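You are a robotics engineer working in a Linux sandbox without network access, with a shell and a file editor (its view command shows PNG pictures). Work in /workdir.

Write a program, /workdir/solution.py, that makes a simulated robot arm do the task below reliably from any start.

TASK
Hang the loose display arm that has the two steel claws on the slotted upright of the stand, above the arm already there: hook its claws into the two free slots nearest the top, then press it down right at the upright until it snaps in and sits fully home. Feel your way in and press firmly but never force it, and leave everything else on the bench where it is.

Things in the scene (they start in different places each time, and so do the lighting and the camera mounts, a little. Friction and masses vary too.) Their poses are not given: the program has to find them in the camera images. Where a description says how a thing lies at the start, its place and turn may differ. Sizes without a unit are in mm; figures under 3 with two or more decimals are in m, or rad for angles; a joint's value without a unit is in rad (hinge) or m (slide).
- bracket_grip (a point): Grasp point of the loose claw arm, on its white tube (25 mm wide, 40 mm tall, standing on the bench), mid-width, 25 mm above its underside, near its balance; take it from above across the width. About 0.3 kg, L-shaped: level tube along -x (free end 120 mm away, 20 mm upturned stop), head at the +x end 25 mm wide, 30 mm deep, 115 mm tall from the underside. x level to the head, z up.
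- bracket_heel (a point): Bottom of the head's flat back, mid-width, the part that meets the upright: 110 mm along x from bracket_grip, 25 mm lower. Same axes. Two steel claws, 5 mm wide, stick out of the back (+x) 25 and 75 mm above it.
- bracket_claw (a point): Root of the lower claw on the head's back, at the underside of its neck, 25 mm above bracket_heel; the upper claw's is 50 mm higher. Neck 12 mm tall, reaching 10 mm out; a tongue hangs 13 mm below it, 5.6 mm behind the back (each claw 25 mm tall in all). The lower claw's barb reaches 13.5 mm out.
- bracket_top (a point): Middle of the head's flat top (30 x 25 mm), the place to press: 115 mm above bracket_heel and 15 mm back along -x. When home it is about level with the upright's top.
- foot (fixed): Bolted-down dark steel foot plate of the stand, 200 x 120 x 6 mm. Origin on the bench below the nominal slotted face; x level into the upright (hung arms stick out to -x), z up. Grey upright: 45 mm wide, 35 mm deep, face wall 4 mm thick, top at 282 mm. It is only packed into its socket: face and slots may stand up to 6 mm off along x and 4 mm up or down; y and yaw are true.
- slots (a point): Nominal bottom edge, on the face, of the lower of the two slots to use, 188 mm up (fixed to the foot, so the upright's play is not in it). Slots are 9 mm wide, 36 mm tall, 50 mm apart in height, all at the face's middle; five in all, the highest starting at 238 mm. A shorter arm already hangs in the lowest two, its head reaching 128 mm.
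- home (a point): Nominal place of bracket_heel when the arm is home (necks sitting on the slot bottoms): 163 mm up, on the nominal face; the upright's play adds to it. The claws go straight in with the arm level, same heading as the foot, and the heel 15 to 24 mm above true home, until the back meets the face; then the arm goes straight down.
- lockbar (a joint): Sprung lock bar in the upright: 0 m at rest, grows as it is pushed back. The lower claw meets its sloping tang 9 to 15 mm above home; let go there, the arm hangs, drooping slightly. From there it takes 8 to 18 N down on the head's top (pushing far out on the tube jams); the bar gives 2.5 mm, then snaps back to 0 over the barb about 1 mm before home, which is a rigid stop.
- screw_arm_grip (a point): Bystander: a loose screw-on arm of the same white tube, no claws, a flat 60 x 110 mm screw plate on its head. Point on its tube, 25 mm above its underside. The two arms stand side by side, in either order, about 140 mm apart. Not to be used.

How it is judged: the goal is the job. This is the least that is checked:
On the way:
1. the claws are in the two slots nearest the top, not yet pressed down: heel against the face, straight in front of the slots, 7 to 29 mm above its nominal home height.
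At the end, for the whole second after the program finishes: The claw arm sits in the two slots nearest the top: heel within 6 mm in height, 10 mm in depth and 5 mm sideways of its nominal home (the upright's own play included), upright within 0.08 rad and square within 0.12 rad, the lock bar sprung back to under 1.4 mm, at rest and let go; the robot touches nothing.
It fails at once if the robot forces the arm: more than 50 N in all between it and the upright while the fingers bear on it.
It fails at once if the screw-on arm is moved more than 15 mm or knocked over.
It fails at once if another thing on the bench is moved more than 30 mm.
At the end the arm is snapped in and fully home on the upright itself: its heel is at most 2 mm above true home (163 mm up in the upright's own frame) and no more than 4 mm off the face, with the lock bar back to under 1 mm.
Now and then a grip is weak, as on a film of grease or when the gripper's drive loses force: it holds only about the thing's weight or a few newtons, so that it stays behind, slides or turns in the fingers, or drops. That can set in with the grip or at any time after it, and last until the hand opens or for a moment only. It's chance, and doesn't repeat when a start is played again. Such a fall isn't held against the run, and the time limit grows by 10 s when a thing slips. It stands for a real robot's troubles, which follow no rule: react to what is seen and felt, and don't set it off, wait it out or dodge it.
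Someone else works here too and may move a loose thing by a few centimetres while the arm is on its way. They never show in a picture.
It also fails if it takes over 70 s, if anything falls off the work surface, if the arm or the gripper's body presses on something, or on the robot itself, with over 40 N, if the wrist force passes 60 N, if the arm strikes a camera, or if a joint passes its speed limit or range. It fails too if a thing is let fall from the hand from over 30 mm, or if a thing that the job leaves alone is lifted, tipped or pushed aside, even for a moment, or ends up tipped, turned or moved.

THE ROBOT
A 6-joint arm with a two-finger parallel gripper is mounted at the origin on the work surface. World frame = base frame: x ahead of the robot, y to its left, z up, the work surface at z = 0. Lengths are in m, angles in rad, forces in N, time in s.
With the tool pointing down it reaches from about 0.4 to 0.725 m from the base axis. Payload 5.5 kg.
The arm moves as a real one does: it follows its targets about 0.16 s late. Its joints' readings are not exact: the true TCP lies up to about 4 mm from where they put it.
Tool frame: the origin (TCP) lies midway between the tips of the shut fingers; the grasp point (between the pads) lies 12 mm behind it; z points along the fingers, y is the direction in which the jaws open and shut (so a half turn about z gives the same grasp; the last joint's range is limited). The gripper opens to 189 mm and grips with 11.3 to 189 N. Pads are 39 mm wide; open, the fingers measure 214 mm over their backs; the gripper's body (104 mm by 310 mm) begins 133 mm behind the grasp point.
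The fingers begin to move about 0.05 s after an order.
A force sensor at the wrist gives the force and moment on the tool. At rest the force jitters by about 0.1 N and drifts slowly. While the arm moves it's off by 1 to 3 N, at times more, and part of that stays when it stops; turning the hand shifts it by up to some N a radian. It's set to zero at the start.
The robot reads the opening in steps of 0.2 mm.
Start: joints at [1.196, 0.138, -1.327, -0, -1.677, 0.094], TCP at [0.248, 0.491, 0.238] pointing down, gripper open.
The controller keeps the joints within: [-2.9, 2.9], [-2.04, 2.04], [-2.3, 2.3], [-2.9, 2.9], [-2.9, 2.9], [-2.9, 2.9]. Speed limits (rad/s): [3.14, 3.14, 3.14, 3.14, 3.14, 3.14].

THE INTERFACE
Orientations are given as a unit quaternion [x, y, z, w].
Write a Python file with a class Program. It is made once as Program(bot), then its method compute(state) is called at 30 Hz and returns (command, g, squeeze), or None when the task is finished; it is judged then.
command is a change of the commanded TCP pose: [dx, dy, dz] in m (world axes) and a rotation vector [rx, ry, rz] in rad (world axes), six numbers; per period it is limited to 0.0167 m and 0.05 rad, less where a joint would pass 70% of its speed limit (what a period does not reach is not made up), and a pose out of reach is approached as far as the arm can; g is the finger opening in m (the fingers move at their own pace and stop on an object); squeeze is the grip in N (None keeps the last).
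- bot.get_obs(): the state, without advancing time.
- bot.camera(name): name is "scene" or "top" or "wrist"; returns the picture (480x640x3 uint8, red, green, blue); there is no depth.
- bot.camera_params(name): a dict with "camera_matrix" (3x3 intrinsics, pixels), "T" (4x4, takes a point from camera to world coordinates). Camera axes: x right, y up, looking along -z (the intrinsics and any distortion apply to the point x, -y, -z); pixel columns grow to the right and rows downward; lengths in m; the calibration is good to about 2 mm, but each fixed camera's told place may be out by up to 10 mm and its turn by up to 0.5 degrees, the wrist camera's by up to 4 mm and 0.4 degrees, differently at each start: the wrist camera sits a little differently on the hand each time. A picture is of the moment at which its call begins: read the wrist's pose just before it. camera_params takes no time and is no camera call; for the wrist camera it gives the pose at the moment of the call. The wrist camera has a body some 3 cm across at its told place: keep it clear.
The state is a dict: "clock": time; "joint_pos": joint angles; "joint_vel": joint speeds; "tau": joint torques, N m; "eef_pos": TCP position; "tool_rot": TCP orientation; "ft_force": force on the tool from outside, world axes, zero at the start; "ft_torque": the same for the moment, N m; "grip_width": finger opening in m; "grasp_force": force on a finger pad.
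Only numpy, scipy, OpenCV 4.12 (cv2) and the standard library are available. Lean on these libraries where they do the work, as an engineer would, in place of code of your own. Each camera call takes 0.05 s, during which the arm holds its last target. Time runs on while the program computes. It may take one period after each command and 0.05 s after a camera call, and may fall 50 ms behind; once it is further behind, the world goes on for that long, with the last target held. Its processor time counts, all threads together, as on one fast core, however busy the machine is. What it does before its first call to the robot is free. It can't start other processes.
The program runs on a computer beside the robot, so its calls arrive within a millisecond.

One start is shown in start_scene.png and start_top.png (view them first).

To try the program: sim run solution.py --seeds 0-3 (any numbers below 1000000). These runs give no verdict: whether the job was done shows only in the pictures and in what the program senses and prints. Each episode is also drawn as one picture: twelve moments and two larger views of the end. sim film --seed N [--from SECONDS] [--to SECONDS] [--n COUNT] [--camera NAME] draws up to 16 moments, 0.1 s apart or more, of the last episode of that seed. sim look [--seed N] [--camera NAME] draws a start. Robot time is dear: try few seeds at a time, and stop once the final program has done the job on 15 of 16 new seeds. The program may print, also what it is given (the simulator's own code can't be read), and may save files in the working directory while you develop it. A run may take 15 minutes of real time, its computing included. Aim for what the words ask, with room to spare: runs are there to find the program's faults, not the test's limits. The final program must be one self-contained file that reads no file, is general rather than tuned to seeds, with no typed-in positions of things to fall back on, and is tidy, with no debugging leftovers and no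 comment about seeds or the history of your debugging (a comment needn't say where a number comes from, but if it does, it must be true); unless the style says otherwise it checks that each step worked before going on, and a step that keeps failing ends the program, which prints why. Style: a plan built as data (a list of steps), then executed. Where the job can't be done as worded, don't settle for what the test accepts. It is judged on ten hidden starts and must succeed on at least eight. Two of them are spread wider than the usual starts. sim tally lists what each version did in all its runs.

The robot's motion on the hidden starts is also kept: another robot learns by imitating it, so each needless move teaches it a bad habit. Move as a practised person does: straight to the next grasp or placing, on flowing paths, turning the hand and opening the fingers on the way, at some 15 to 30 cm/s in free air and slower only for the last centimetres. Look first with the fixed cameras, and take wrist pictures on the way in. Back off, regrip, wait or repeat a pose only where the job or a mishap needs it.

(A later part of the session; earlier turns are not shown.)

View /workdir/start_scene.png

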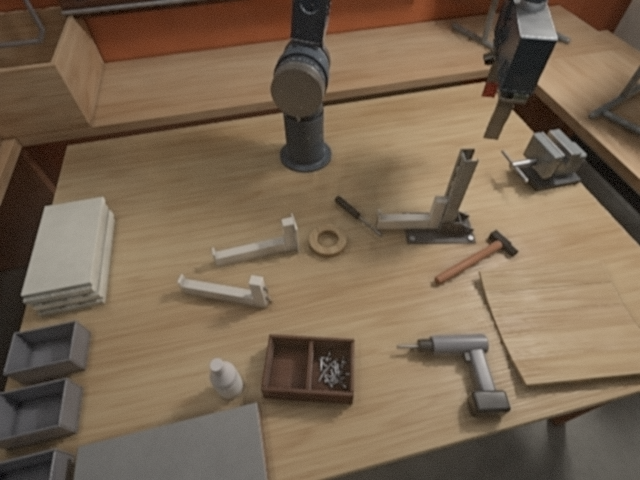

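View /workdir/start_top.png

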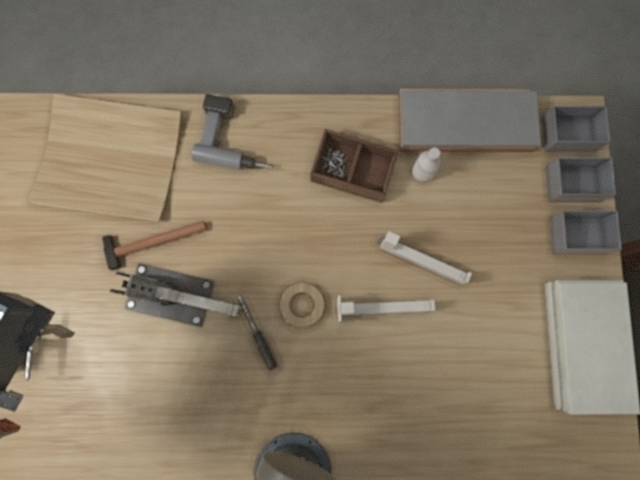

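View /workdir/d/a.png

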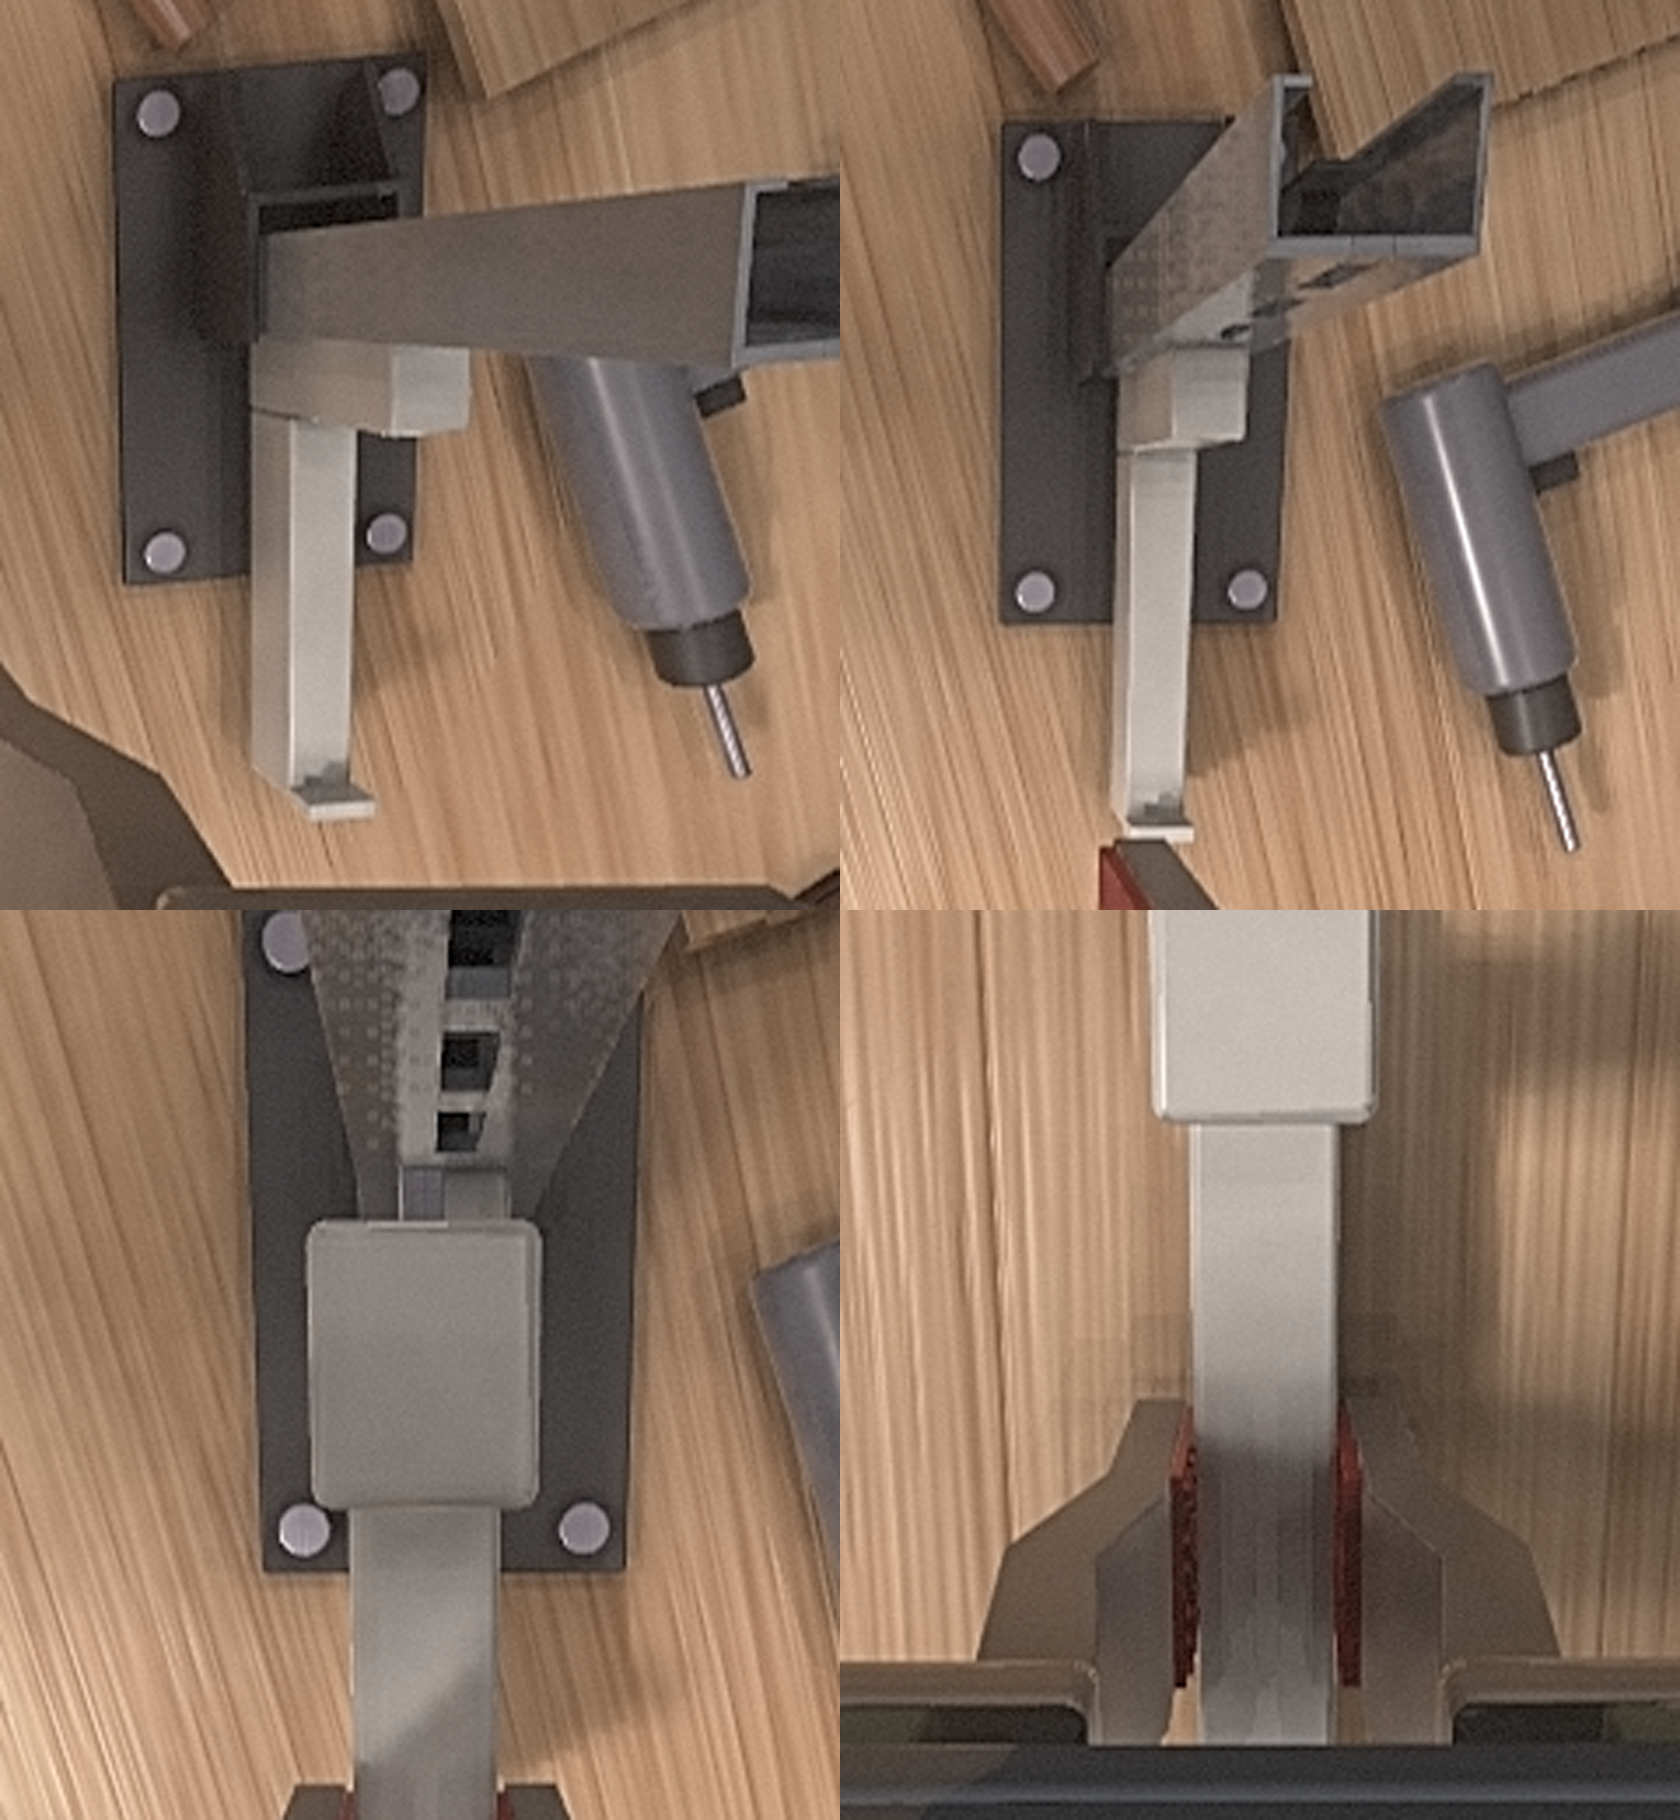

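```bash
cd /workdir; cat > vis.py <<'E'
"""Hang the claw arm in the two top slots of the stand and press it home.

The fixed cameras give rough places.  Wrist pictures taken on the move refine them, along
with the camera's own mounting, by fitting box models to edges.  The last millimetres are
done by touch.  The job itself is the list PLAN at the end of the file.
"""
from collections import deque, namedtuple
from itertools import product

import cv2
import numpy as np
from scipy.linalg import block_diag
from scipy.spatial.transform import Rotation

cv2.setNumThreads(1)
MM = 1e-3
UP = np.array([0.0, 0.0, 1.0])


# ---------------------------------------------------------------------------- geometry

def frame(position=(0, 0, 0), yaw=0.0, pitch=0.0, roll=0.0):
    T = np.eye(4)
    T[:3, :3] = Rotation.from_euler("ZYX", [yaw, pitch, roll]).as_matrix()
    T[:3, 3] = position
    return T


def nudge(position, rotvec):
    T = np.eye(4)
    T[:3, :3] = cv2.Rodrigues(np.array(rotvec, float))[0]
    T[:3, 3] = position
    return T


def apply(T, points):
    return np.asarray(points) @ T[:3, :3].T + T[:3, 3]


def heading(T):
    return np.arctan2(T[1, 0], T[0, 0])


def wrap(angle):
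    return (angle + np.pi) % (2 * np.pi) - np.pi


def limited(vector, length):
    return vector * min(1.0, length / (np.linalg.norm(vector) + 1e-12))


class Shape:
    """A union of boxes (x0, x1, y0, y1, z0, z1 in mm), with points along its convex edges."""

    def __init__(self, boxes, spacing=5.0):
        spans = np.array(boxes, float).reshape(-1, 3, 2) * MM
        self.low, self.high = spans[..., 0], spans[..., 1]
        self.corners = np.array([list(product(*span)) for span in spans])
        rows = []
        for span, axis, i, j in product(spans, range(3), (0, 1), (0, 1)):
            along, a, b = np.roll(np.eye(3), -axis, axis=0)
            start, end = span[axis]
            count = int((end - start) / (spacing * MM))
            corner = a * span[(axis + 1) % 3, i] + b * span[(axis + 2) % 3, j]
            for t in np.linspace(start, end, 2 * count + 1)[1::2]:
                rows.append((corner + t * along, along, a * (2 * i - 1), b * (2 * j - 1)))
        point, along, a, b = np.array(rows).transpose(1, 0, 2)
        convex = ~np.any([self.contains(point + 0.2 * MM * d) for d in (a + b, a - b, b - a)], axis=0)
        self.points, self.along = point[convex], along[convex]
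        self.outside = (point + 0.1 * MM * (a + b))[convex]

    def contains(self, points):
        return ((points[:, None] > self.low) & (points[:, None] < self.high)).all(2).any(1)

    def hides(self, eye, points):
        """Which points have the shape between them and the eye (all in the shape's frame)."""
        inverse = 1 / (points - eye + 1e-12).T[:, :, None]
        t0, t1 = (self.low - eye).T[:, None] * inverse, (self.high - eye).T[:, None] * inverse
        enter, leave = np.minimum(t0, t1).max(0), np.maximum(t0, t1).min(0)
        return ((enter < leave) & (enter < 1) & (leave > 0)).any(1)


# The arms have their origin below the grasp point, on the tube's underside.
TUBE = [(-120, 80, -12.5, 12.5, 0, 40), (80, 110, -12.5, 12.5, 0, 115), (-120, -116, -12.5, 12.5, 40, 60)]
CLAW_ARM = Shape(TUBE + [(110, 120, -2.5, 2.5, z, z + 12) for z in (25, 75)]
                 + [(115.6, 120, -2.5, 2.5, z - 13, z) for z in (25, 75)])
SCREW_ARM = Shape(TUBE + [(110, 114, -30, 30, 0, 110)])
HEEL = np.array([110, 0, 0]) * MM
HEAD_TOP = np.array([95, 0, 115]) * MM

FOOT_BOXES = [(-105, 95, -60, 60, 0, 6)]
HUNG_BOXES = [(-180, -30, -12.5, 12.5, 13, 53), (-30, 0, -12.5, 12.5, 13, 128)]
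FOOT = Shape(FOOT_BOXES)
HUNG_ARM = Shape(HUNG_BOXES)
UPRIGHT = Shape([(0, 4, -22.5, -4.5, 128, 282), (0, 4, 4.5, 22.5, 128, 282), (0, 4, -4.5, 4.5, 274, 282),
                 (4, 35, -22.5, -20, 128, 282), (4, 35, 20, 22.5, 128, 282)]
                + [(0, 4, -4.5, 4.5, z - 14, z) for z in (138, 188, 238)], spacing=3.0)
COLUMN = Shape([(0.3, 35, -22.2, 22.2, 0, 270)])
STAND = Shape(FOOT_BOXES + HUNG_BOXES + [(0, 35, -22.5, 22.5, 0, 282)])

# One finger in the tool frame, with its gripping face at y = 0.
PAD = Shape([(-19.5, 19.5, 0, 3, -24, 0)], spacing=2.5)
FINGER = Shape([(-19.5, 19.5, 3.5, 13, -30, 0), (-21, 21, 6, 30, -70, -15), (-24, 24, 8, 42, -140, -45)])


# ------------------------------------------------------------------------------ vision

class View:
    """A picture and where it was taken from; for the wrist also the hand's pose and opening."""

    CLEAR_ROWS = 318    # below this row the wrist camera may be looking at the gripper's body

    def __init__(self, image, params, tool=None, opening=None):
        self.K, self.T = np.array(params["camera_matrix"]), np.array(params["T"])
        self.tool, self.opening = tool, opening
        image = image if tool is None else image[:self.CLEAR_ROWS]
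        red, green, blue = cv2.split(cv2.GaussianBlur(image.astype(np.float32), (0, 0), 0.7))
        self.light = (red + green + blue) / 3
        self.warmth = (red - blue) / (red + blue + 20)      # high on wood, in light or shadow

    def pixels(self, points):
        """Pixels of points given in the camera frame."""
        depth = np.maximum(-points[..., 2], 1e-3)
        return np.stack([self.K[0, 2] + self.K[0, 0] * points[..., 0] / depth,
                         self.K[1, 2] - self.K[1, 1] * points[..., 1] / depth], -1)

    def shows(self, pixels, margin=3):
        return ((pixels > margin) & (pixels < np.array(self.light.shape[::-1]) - 1 - margin)).all(-1)

    def edge_offsets(self, pixels, normals, reach):
        """Distance along each normal to the likeliest edge within reach, and its strength."""
        steps = np.arange(-reach - 1.5, reach + 1.6, 0.5)
        tangents = normals[:, ::-1] * [1, -1]
        grid = (pixels[:, None, None] + steps[:, None, None] * normals[:, None, None]
                + np.array([-1.2, 0, 1.2])[:, None] * tangents[:, None, None])
        grid = grid.reshape(len(pixels), -1, 2).astype(np.float32)
        slope = 0
        for channel, gain in ((self.light, 1), (self.warmth, 350)):
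            profile = cv2.remap(channel, grid, None, cv2.INTER_LINEAR, borderMode=cv2.BORDER_REPLICATE)
            profile = gain * profile.reshape(len(pixels), -1, 3).mean(2)
            slope = slope + (profile[:, 2:] - profile[:, :-2]) ** 2
        slope = np.sqrt(slope)
        left, middle, right, steps = slope[:, :-2], slope[:, 1:-1], slope[:, 2:], steps[2:-2]
        merit = ((middle >= left) & (middle > right)) * np.sqrt(middle) * np.exp(-(steps / reach) ** 2)
        best = np.arange(len(pixels)), merit.argmax(1)
        bend = np.minimum((left - 2 * middle + right)[best], -1e-6)
        offsets = steps[best[1]] + np.clip(0.25 * (left - right)[best] / bend, -0.5, 0.5)
        return offsets, middle[best] * (merit[best] > 0)


class Overhead:
    """A view redrawn on a level plane as a map of what is not wood, for matching outlines."""

    HEIGHT = 0.03
    HALF = 0.24     # half the side of an outline's template

    def __init__(self, view, centre, radius, cell, camera=None):
        camera = view.T if camera is None else camera
        self.eye, self.centre, self.cell = camera[:3, 3], np.array(centre[:2]), cell
        self.half, self.radius = int(self.HALF / cell), int(radius / cell)
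        ticks = np.arange(-self.half - self.radius, self.half + self.radius + 1) * cell
        x, y = np.meshgrid(ticks + centre[0], ticks + centre[1])
        pixels = view.pixels(apply(np.linalg.inv(camera), np.dstack([x, y, np.full_like(x, self.HEIGHT)])))
        seen = view.shows(pixels, 0)
        warmth = cv2.remap(view.warmth, pixels.astype(np.float32), None, cv2.INTER_LINEAR)
        wood = np.percentile(view.warmth[::8, ::8], 60)
        self.map = np.where(seen, np.clip(1.8 * (1 - warmth / wood), 0, 1), 0.3).astype(np.float32)

    def scores(self, shape, pose):
        """For each shift of the pose: how much greyer its outline is inside than around."""
        corners = apply(pose, shape.corners)
        rays = corners - self.eye
        flat = self.eye[:2] + rays[..., :2] * (self.HEIGHT - self.eye[2]) / np.minimum(rays[..., 2:], -0.01)
        inside = np.zeros((2 * self.half + 1,) * 2, np.uint8)
        for polygon in ((flat - self.centre) / self.cell + self.half) * 16:
            cv2.fillConvexPoly(inside, cv2.convexHull(polygon.astype(np.int32)), 1, shift=4)
        ring = cv2.dilate(inside, None, iterations=round(0.012 / self.cell)) - inside
        x, y, w, h = cv2.boundingRect(inside + ring)
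        template = (inside / inside.sum() - ring / ring.sum()).astype(np.float32)[y:y + h, x:x + w]
        window = self.map[y:y + h + 2 * self.radius, x:x + w + 2 * self.radius]
        return cv2.matchTemplate(window, template, cv2.TM_CCORR)

    def matches(self, shape, pose, turns, count=1):
        """The best few (score, pose), well apart, among shifts and turns of a pose at the centre."""
        poses = [frame(pose[:3, 3], turn) @ nudge(-pose[:3, 3], (0, 0, 0)) @ pose for turn in turns]
        scores = np.array([self.scores(shape, turned) for turned in poses])
        rows, columns = np.indices(scores.shape[1:])
        found = []
        for _ in range(count):
            k, row, column = np.unravel_index(scores.argmax(), scores.shape)
            shift = np.array([column - self.radius, row - self.radius, 0]) * self.cell
            found.append((scores[k, row, column], frame(shift) @ poses[k]))
            scores[:, np.hypot(rows - row, columns - column) * self.cell < 0.08] = -1
        return found


def match_near(view, shape, pose, radius=0.03, turn=0.12, cell=0.0025, camera=None):
    turns = np.linspace(-turn, turn, 2 * round(turn / 0.05) + 1)
    return Overhead(view, pose[:3, 3], radius, cell, camera).matches(shape, pose, turns)[0]


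WORKSPACE = frame((0.5, 0, 0))
ALL_TURNS = np.linspace(-np.pi, np.pi, 40, endpoint=False)


def best_in_both(views, shape, poses):
    """Of some rough poses, the one that suits both fixed views best: (score, refined pose)."""
    results = []
    for pose in poses:
        score, pose = match_near(views[0], shape, pose, turn=0.15)
        results.append((score + match_near(views[1], shape, pose, turn=0)[0], pose))
    return max(results, key=lambda result: result[0])


def find_stand(views):
    rough = Overhead(views[0], WORKSPACE[:3, 3], 0.5, 0.007).matches(STAND, WORKSPACE, ALL_TURNS, 4)
    return best_in_both(views, STAND, [pose for _, pose in rough])


def find_arms(views, stand):
    """(score, pose) of the claw arm and of the screw-on arm."""
    rough = Overhead(views[0], WORKSPACE[:3, 3], 0.6, 0.006).matches(CLAW_ARM, WORKSPACE, ALL_TURNS, 5)
    hung = apply(stand, (-0.1, 0, 0))
    places = [pose for _, pose in rough if np.linalg.norm(pose[:3, 3] - hung) > 0.1][:3]
    claws, screws = ([best_in_both(views, shape, [pose, pose @ frame(yaw=np.pi)]) for pose in places]
                     for shape in (CLAW_ARM, SCREW_ARM))
    pairs = [(claw, screw) for i, claw in enumerate(claws) for j, screw in enumerate(screws) if i != j]
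    return max(pairs, key=lambda pair: pair[0][0] + pair[1][0])


class Belief:
    """Recursive least-squares estimate of the parts' poses and of the robot's own errors."""

    MOUNT, JITTER, TILT, SAG, WARP, FOOT, PLAY, ARM = (
        slice(a, b) for a, b in ((0, 6), (6, 9), (9, 12), (12, 13), (13, 19), (19, 22), (22, 24), (24, 30)))
    ON_BENCH = [0.02, 0.02, 1e-4, 1e-4, 1e-4, 0.1]
    IN_HAND = [0.003, 1e-4, 0.002, 0.002, 0.006, 0.001]

    def __init__(self, stand):
        self.stand_guess, self.arm_guess, self.held = stand, np.eye(4), False
        sigma = ([0.0025] * 3 + [0.004] * 3 + [0.0] * 3 + [0.003] * 3 + [0.002] + [0.003] * 6
                 + [0.015, 0.015, 0.05] + [0.004, 0.003] + self.ON_BENCH)
        self.x, self.P = np.zeros(len(sigma)), np.diag(np.square(sigma))

    def forget(self, block, sigma):
        self.x[block], self.P[block], self.P[:, block] = 0, 0, 0
        self.P[block, block] = np.diag(np.square(sigma))

    def place_stand(self, pose):
        self.stand_guess = pose
        self.forget(self.FOOT, [0.01, 0.01, 0.05])

    def place_arm(self, pose, sigma, held=False):
        """Start afresh from a pose of the arm: in the world, or in the tool frame if held."""
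        self.arm_guess, self.held = pose, held
        self.forget(self.ARM, sigma)

    def tool(self, reading, x=None):
        """The true tool pose for a pose that the joints report."""
        x = self.x if x is None else x
        error = x[self.WARP].reshape(3, 2) @ (reading - WORKSPACE)[:2, 3] + x[self.SAG] * UP
        T = nudge((0, 0, 0), x[self.TILT]) @ reading
        T[:3, 3] = reading[:3, 3] + error
        return T

    def reading(self, tool):
        """The pose to command so that the tool truly gets to a pose."""
        return self.tool(tool, -self.x)

    def camera(self, view, x=None):
        x = self.x if x is None else x
        mount = np.linalg.solve(view.tool, view.T) @ nudge(x[self.MOUNT][:3], x[self.MOUNT][3:])
        return self.tool(view.tool, x) @ mount

    def foot(self, x=None):
        dx, dy, yaw = (self.x if x is None else x)[self.FOOT]
        return self.stand_guess @ nudge((dx, dy, 0), (0, 0, yaw))

    def upright(self, x=None):
        dx, dz = (self.x if x is None else x)[self.PLAY]
        return self.foot(x) @ nudge((dx, 0, dz), (0, 0, 0))

    def arm(self, x=None):
        """The arm's pose in the world, or in the tool frame while it is held."""
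        offset = (self.x if x is None else x)[self.ARM]
        return self.arm_guess @ nudge(offset[:3], offset[3:])

    def layout(self, view, x):
        """Poses of the parts in the camera frame."""
        tool, eye = self.tool(view.tool, x), np.linalg.inv(self.camera(view, x))
        bench = eye @ nudge(x[self.JITTER], (0, 0, 0))
        hand, half = eye @ tool, view.opening / 2
        return {"foot": bench @ self.foot(x), "upright": bench @ self.upright(x),
                "arm": (hand if self.held else bench) @ self.arm(x),
                "left": hand @ nudge((0, half, 0), (0, 0, 0)),
                "right": hand @ nudge((0, -half, 0), (0, 0, np.pi))}

    SHAPES = {"foot": FOOT, "upright": UPRIGHT, "arm": CLAW_ARM, "left": PAD, "right": PAD}
    BLOCKERS = [("foot", FOOT), ("upright", UPRIGHT), ("upright", COLUMN), ("upright", HUNG_ARM), ("arm", CLAW_ARM),
                ("left", PAD), ("right", PAD), ("left", FINGER), ("right", FINGER)]

    def visible_edges(self, view, part, poses):
        """Indices of the part's edge points that the view shows."""
        shape = self.SHAPES[part]
        points = apply(poses[part], shape.outside)
        index = np.flatnonzero(view.shows(view.pixels(points)))
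        for name, blocker in self.BLOCKERS:
            back = np.linalg.inv(poses[name])
            index = index[~blocker.hides(back[:3, 3], apply(back, points[index]))]
        return index

    def update(self, view, parts, reaches=(6, 3, 2, 2)):
        """Fit the parts' edges in a wrist view.  Returns, for each part, the share of its
        expected edge points that were found (None if too little of it is in view)."""
        self.forget(self.JITTER, [0.0003] * 3)
        poses = self.layout(view, self.x)
        shown = {part: self.visible_edges(view, part, poses) for part in parts}
        shown = {part: index for part, index in shown.items() if len(index) >= 12}
        if not shown:
            return dict.fromkeys(parts)

        def project(poses, ahead=0.0):
            return view.pixels(np.vstack([
                apply(poses[part], (self.SHAPES[part].points + ahead * self.SHAPES[part].along)[index])
                for part, index in shown.items()]))

        owner = np.concatenate([[part] * len(index) for part, index in shown.items()])
        # Errors along an edge are shared, so many points count for little more than a few.
        worth = np.concatenate([[min(1.0, 25 / len(index))] * len(index) for index in shown.values()])
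        pixels = project(poses)
        tangents = project(poses, MM) - pixels
        normals = tangents[:, ::-1] * [1, -1] / (np.linalg.norm(tangents, axis=1, keepdims=True) + 1e-9)
        J = np.array([((project(self.layout(view, self.x + step)) - pixels) * normals).sum(1) / 1e-5
                      for step in 1e-5 * np.eye(len(self.x))]).T
        change, prior = np.zeros_like(self.x), np.linalg.inv(self.P)
        for reach in reaches:
            pixels = project(self.layout(view, self.x + change))
            offsets, strength = view.edge_offsets(pixels, normals, reach)
            target = offsets + J @ change
            for _ in range(3):
                miss = (target - J @ change) / (0.3 * reach)
                weight = worth * np.clip((strength - 2) / 8, 0, 1) / (1 + miss ** 2) ** 2 / 0.6 ** 2
                information = prior + J.T @ (weight[:, None] * J)
                change = np.linalg.solve(information, J.T @ (weight * target))
        self.x, self.P = self.x + change, np.linalg.inv(information)
        found = (np.abs(target - J @ change) < 1.0) & (strength > 4)
        return {part: found[owner == part].mean() if part in shown else None for part in parts}
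E
cat > t1.py <<'E'
import pickle,time
from vis import *
def draw(im,view,T,shape,col,s=1):
    for p in view.pixels(apply(T,shape.points)):cv2.circle(im,tuple(((p+.5)*s).astype(int)),0,col,-1)
I=[]
for k in range(12):
    o=pickle.load(open(f'd/s{k}.pkl','rb'));t=time.process_time()
    V=[View(o[n][1],o[n][0]) for n in('top','scene')]
    s,st=find_stand(V);t1=time.process_time()-t;c,w=find_arms(V,st)
    print(k,'%.2f %.2f'%(t1,time.process_time()-t),[(round(float(a),2),b[:2,3].round(3),round(np.degrees(heading(b)))) for a,b in((s,st),c,w)])
    im=cv2.resize(o['top'][1][...,::-1],None,fx=2,fy=2);E=np.linalg.inv(V[0].T)
    draw(im,V[0],E@st,STAND,(0,255,0),2);draw(im,V[0],E@c[1],CLAW_ARM,(0,0,255),2);draw(im,V[0],E@w[1],SCREW_ARM,(255,0,0),2);I.append(im[300:720,220:1100])
cv2.imwrite('d/a.png',np.vstack([np.hstack(I[i:i+2]) for i in range(0,12,2)]))
E
OMP_NUM_THREADS=1 OPENBLAS_NUM_THREADS=1 python3 t1.py
```

View /workdir/d/a.png

```text
0 0.44 1.54 [(1.35, array([0.516, 0.212]), 72), (1.69, array([ 0.562, -0.391]), -147), (1.53, array([ 0.454, -0.276]), 81)]
1 0.44 1.30 [(1.48, array([0.594, 0.32 ]), 78), (1.57, array([ 0.576, -0.247]), -69), (1.64, array([ 0.424, -0.344]), 63)]
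2 0.57 1.78 [(1.37, array([0.566, 0.273]), 75), (1.49, array([ 0.638, -0.326]), 84), (1.67, array([ 0.48 , -0.292]), 108)]
3 0.61 1.74 [(1.33, array([0.568, 0.102]), 93), (1.51, array([ 0.628, -0.368]), 174), (1.51, array([ 0.432, -0.334]), 96)]
4 0.56 1.78 [(1.58, array([0.636, 0.306]), 75), (1.23, array([ 0.411, -0.38 ]), 90), (1.41, array([ 0.566, -0.264]), 75)]
5 0.53 1.75 [(1.15, array([0.442, 0.254]), 81), (1.54, array([ 0.484, -0.208]), 36), (1.61, array([ 0.352, -0.448]), 54)]
6 0.59 1.76 [(1.32, array([0.544, 0.194]), 87), (1.39, array([ 0.538, -0.296]), -123), (1.29, array([ 0.416, -0.358]), 90)]
7 0.55 1.70 [(1.48, array([0.474, 0.27 ]), 90), (1.56, array([ 0.548, -0.419]), -159), (1.52, array([ 0.382, -0.392]), 78)]
8 0.58 1.43 [(1.36, array([0.565, 0.182]), 99), (1.23, array([ 0.559, -0.332]), 66), (1.17, array([ 0.434, -0.313]), 84)]
9 0.38 1.16 [(1.25, array([0.68 , 0.112]), 99), (1.55, array([ 0.562, -0.258]), 69), (1.5, array([ 0.406, -0.366]), 81)]
10 0.37 1.18 [(1.33, array([0.524, 0.112]), 78), (1.6, array([ 0.47 , -0.314]), 147), (1.63, array([ 0.606, -0.292]), 102)]
11 0.38 1.13 [(1.31, array([0.528, 0.083]), 75), (1.27, array([ 0.384, -0.338]), 171), (1.42, array([ 0.614, -0.307]), 105)]
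```

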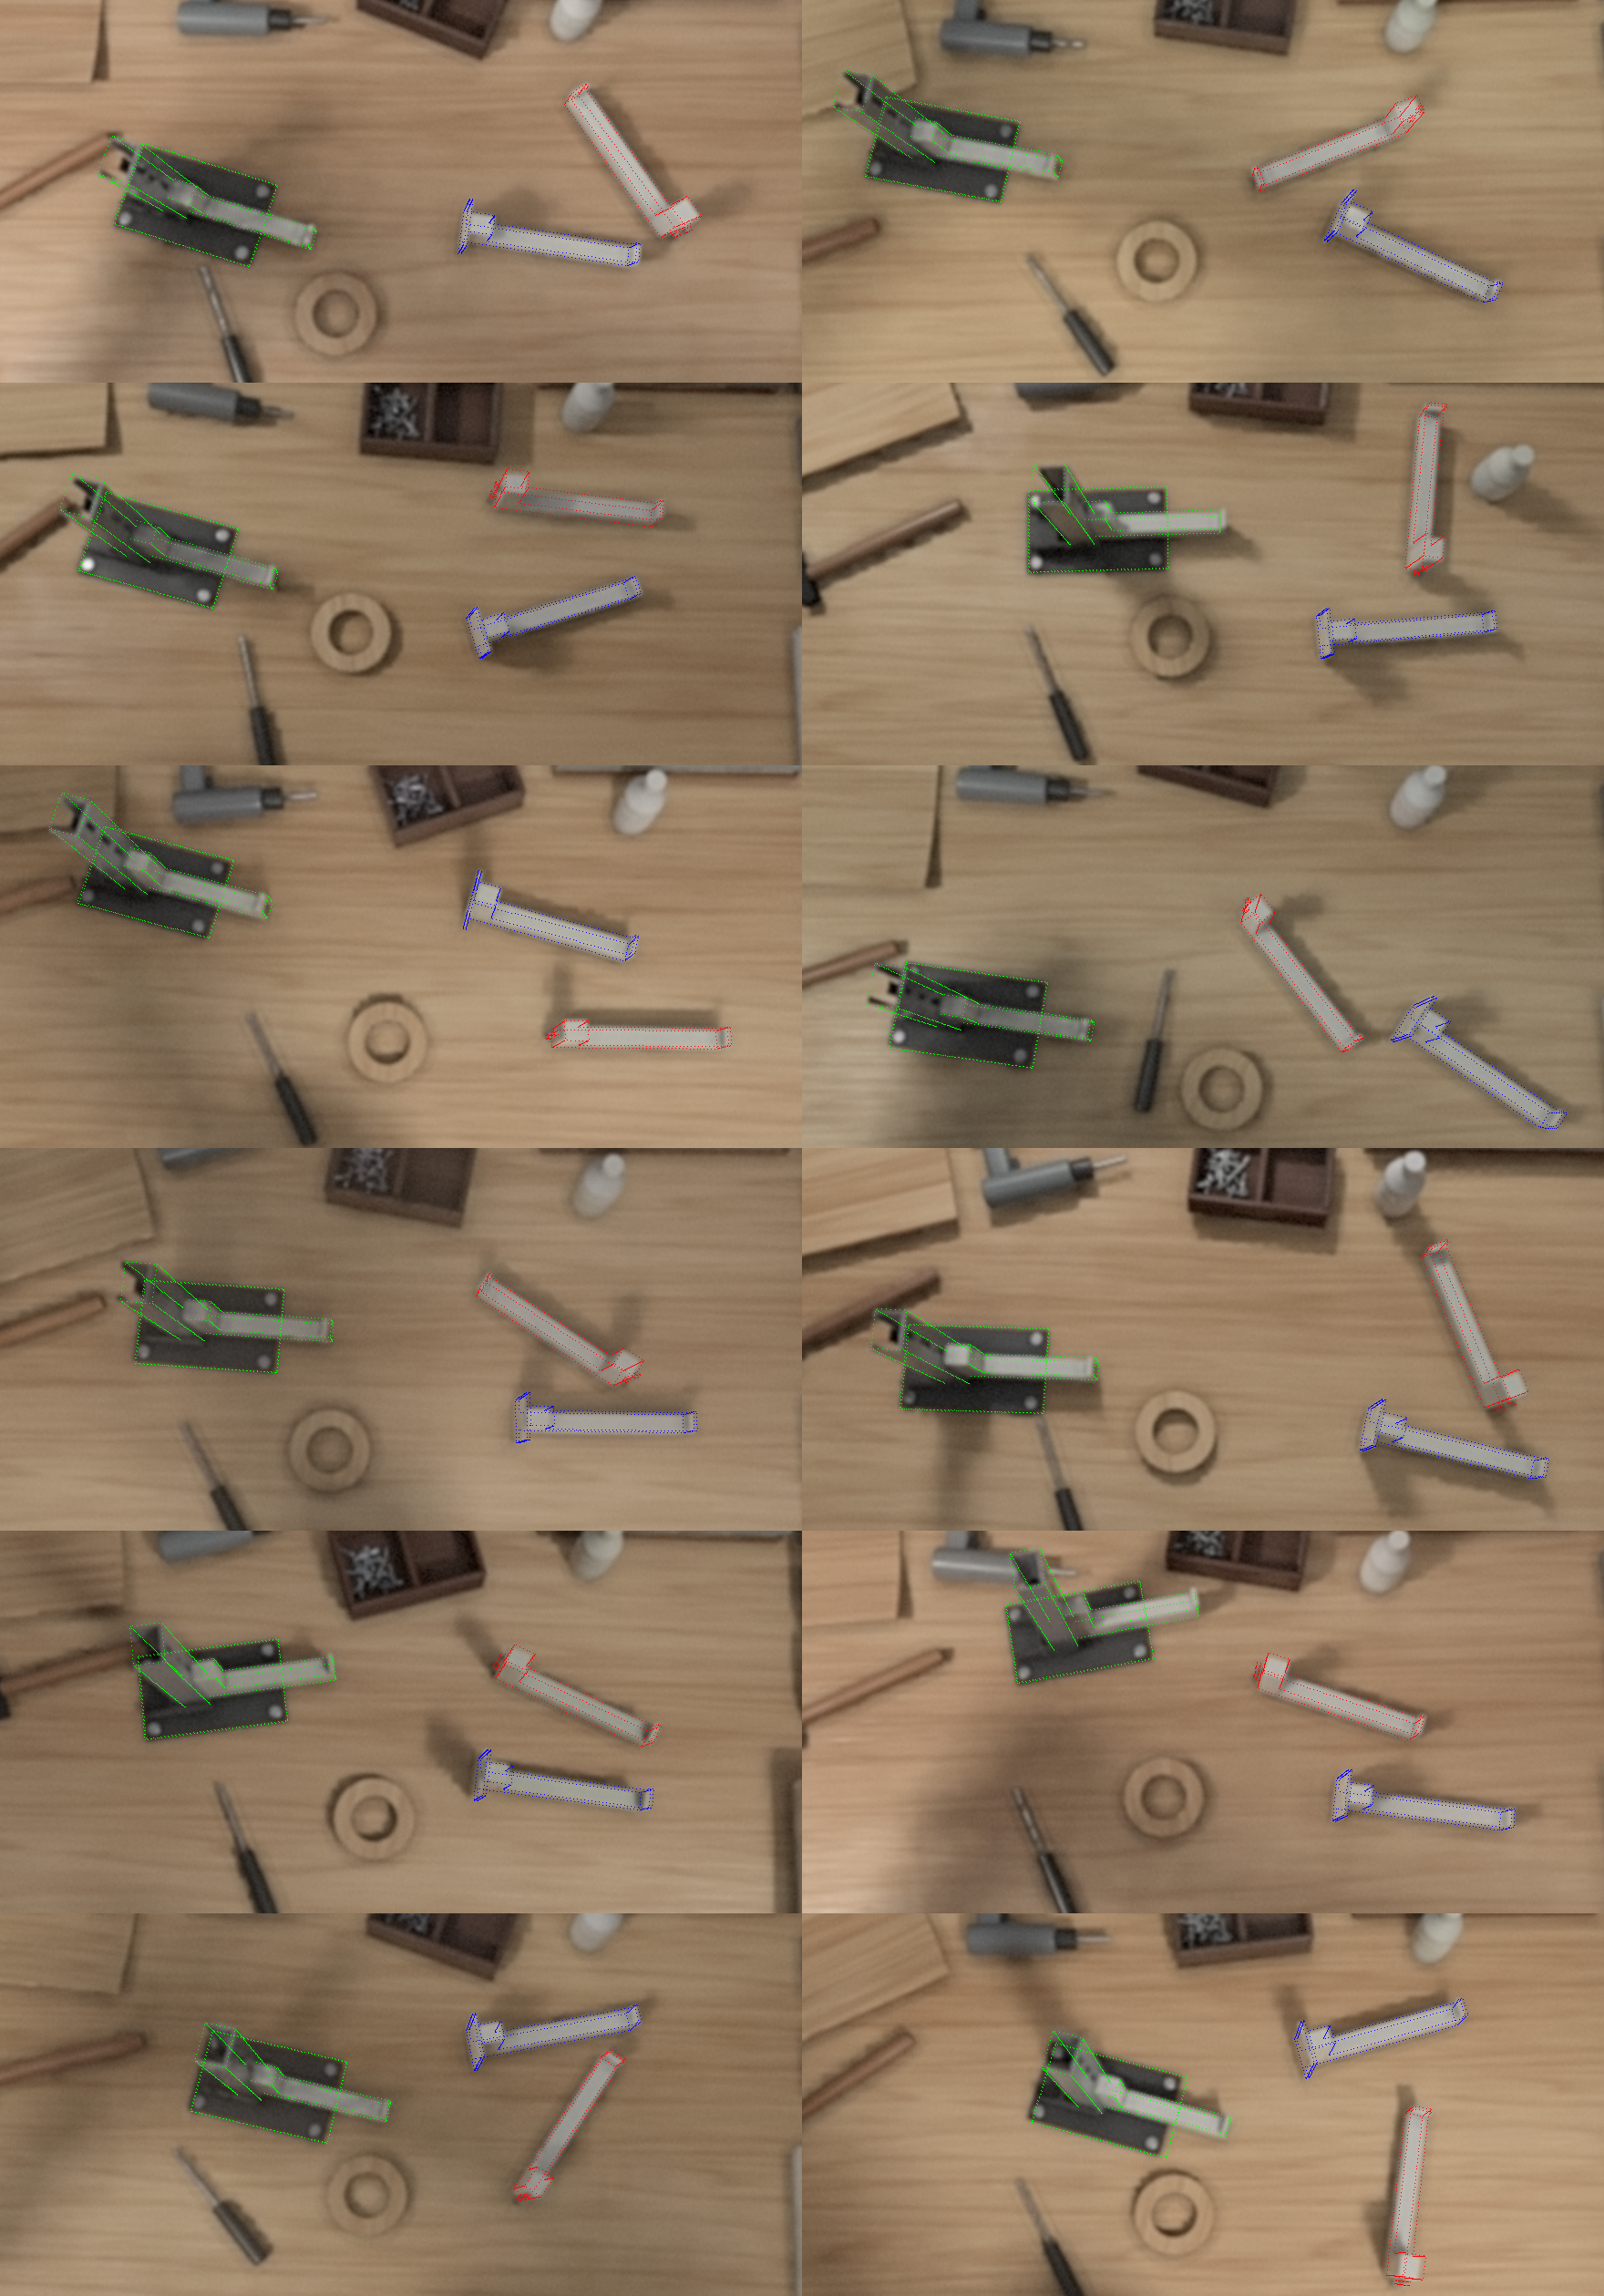

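```bash
cd /workdir; cat > t2.py <<'E'
import pickle,time
from vis import *
np.set_printoptions(precision=2,suppress=True,linewidth=220)
L,P=pickle.load(open('d/ex.pkl','rb'))
b=Belief(frame((.636,.306,0),np.radians(75)));b.place_arm(frame((.411,-.38,0),1.57),b.ON_BENCH)
I={}
for i,(tag,st,p,im) in enumerate(P):
    T=np.eye(4);T[:3,:3]=Rotation.from_quat(st['tool_rot']).as_matrix();T[:3,3]=st['eef_pos']
    t=time.process_time();v=View(im,p,T,st['grip_width'])
    parts=['left','right'] if i==0 else ['foot','upright'] if i<5 else ['arm'] if i<16 else ['arm','foot','upright']
    if i==0:print(np.linalg.solve(T,p['T'])*1e3)
    if i==1:continue
    if i==2:s,q=match_near(v,STAND,b.foot(),camera=b.camera(v));b.place_stand(q);print(s,q[:2,3]*1e3)
    if i==6:continue
    if i==7:s,q=match_near(v,CLAW_ARM,b.arm(),camera=b.camera(v));b.place_arm(q,b.ON_BENCH);print(s,q[:2,3]*1e3)
    if i==13:
        H=np.linalg.solve(b.tool(T),b.arm());print(H[:3,3]*1e3);b.place_arm(frame((H[0,3],0,H[2,3]),roll=np.pi),b.IN_HAND,True)
    r=b.update(v,parts,(12,6,3,2,2) if i==0 else (6,3,2,2))
    print(i,tag,'%.3f'%(time.process_time()-t),{k:x and round(float(x),2) for k,x in r.items()},'mount',b.x[:6]*1e3,'tilt',b.x[9:13]*1e3,'up',b.upright()[:3,3]*1e3,b.x[b.PLAY]*1e3,'arm',b.arm()[:3,3]*1e3,b.x[27:30]*1e3)
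    S=4;o=cv2.resize(im[...,::-1],None,fx=S,fy=S,interpolation=2);po=b.layout(v,b.x)
    for n in po:
        for q in v.pixels(apply(po[n],b.SHAPES[n].points[b.visible_edges(v,n,po)])):cv2.circle(o,tuple(((q+.5)*S).astype(int)),1,(0,255,0),-1)
    I[i]=o
def c(i,x,y,w=240,h=260):return I[i][y*4:(y+h)*4,x*4:(x+w)*4]
cv2.imwrite('d/a.png',np.vstack([np.hstack([c(2,400,70),c(3,300,10)]),np.hstack([c(18,200,0),c(12,200,70)])]))
E
OMP_NUM_THREADS=1 OPENBLAS_NUM_THREADS=1 python3 t2.py
```

View /workdir/d/a.png

```text
[[  -1.    973.84  227.23   83.86]
 [1000.      1.22   -0.84    0.04]
 [  -1.09  227.23 -973.84 -246.46]
 [   0.      0.      0.   1000.  ]]
Traceback (most recent call last):
  File "/workdir/t2.py", line 18, in <module>
    r=b.update(v,parts,(12,6,3,2,2) if i==0 else (6,3,2,2))
  File "/workdir/vis.py", line 317, in update
    shown = {part: self.visible_edges(view, part, poses) for part in parts}
                   ~~~~~~~~~~~~~~~~~~^^^^^^^^^^^^^^^^^^^
  File "/workdir/vis.py", line 309, in visible_edges
    index = index[~blocker.hides(back[:3, 3], apply(back, points[index]))]
                   ^^^^^^^^^^^^^
AttributeError: 'slice' object has no attribute 'hides'
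```

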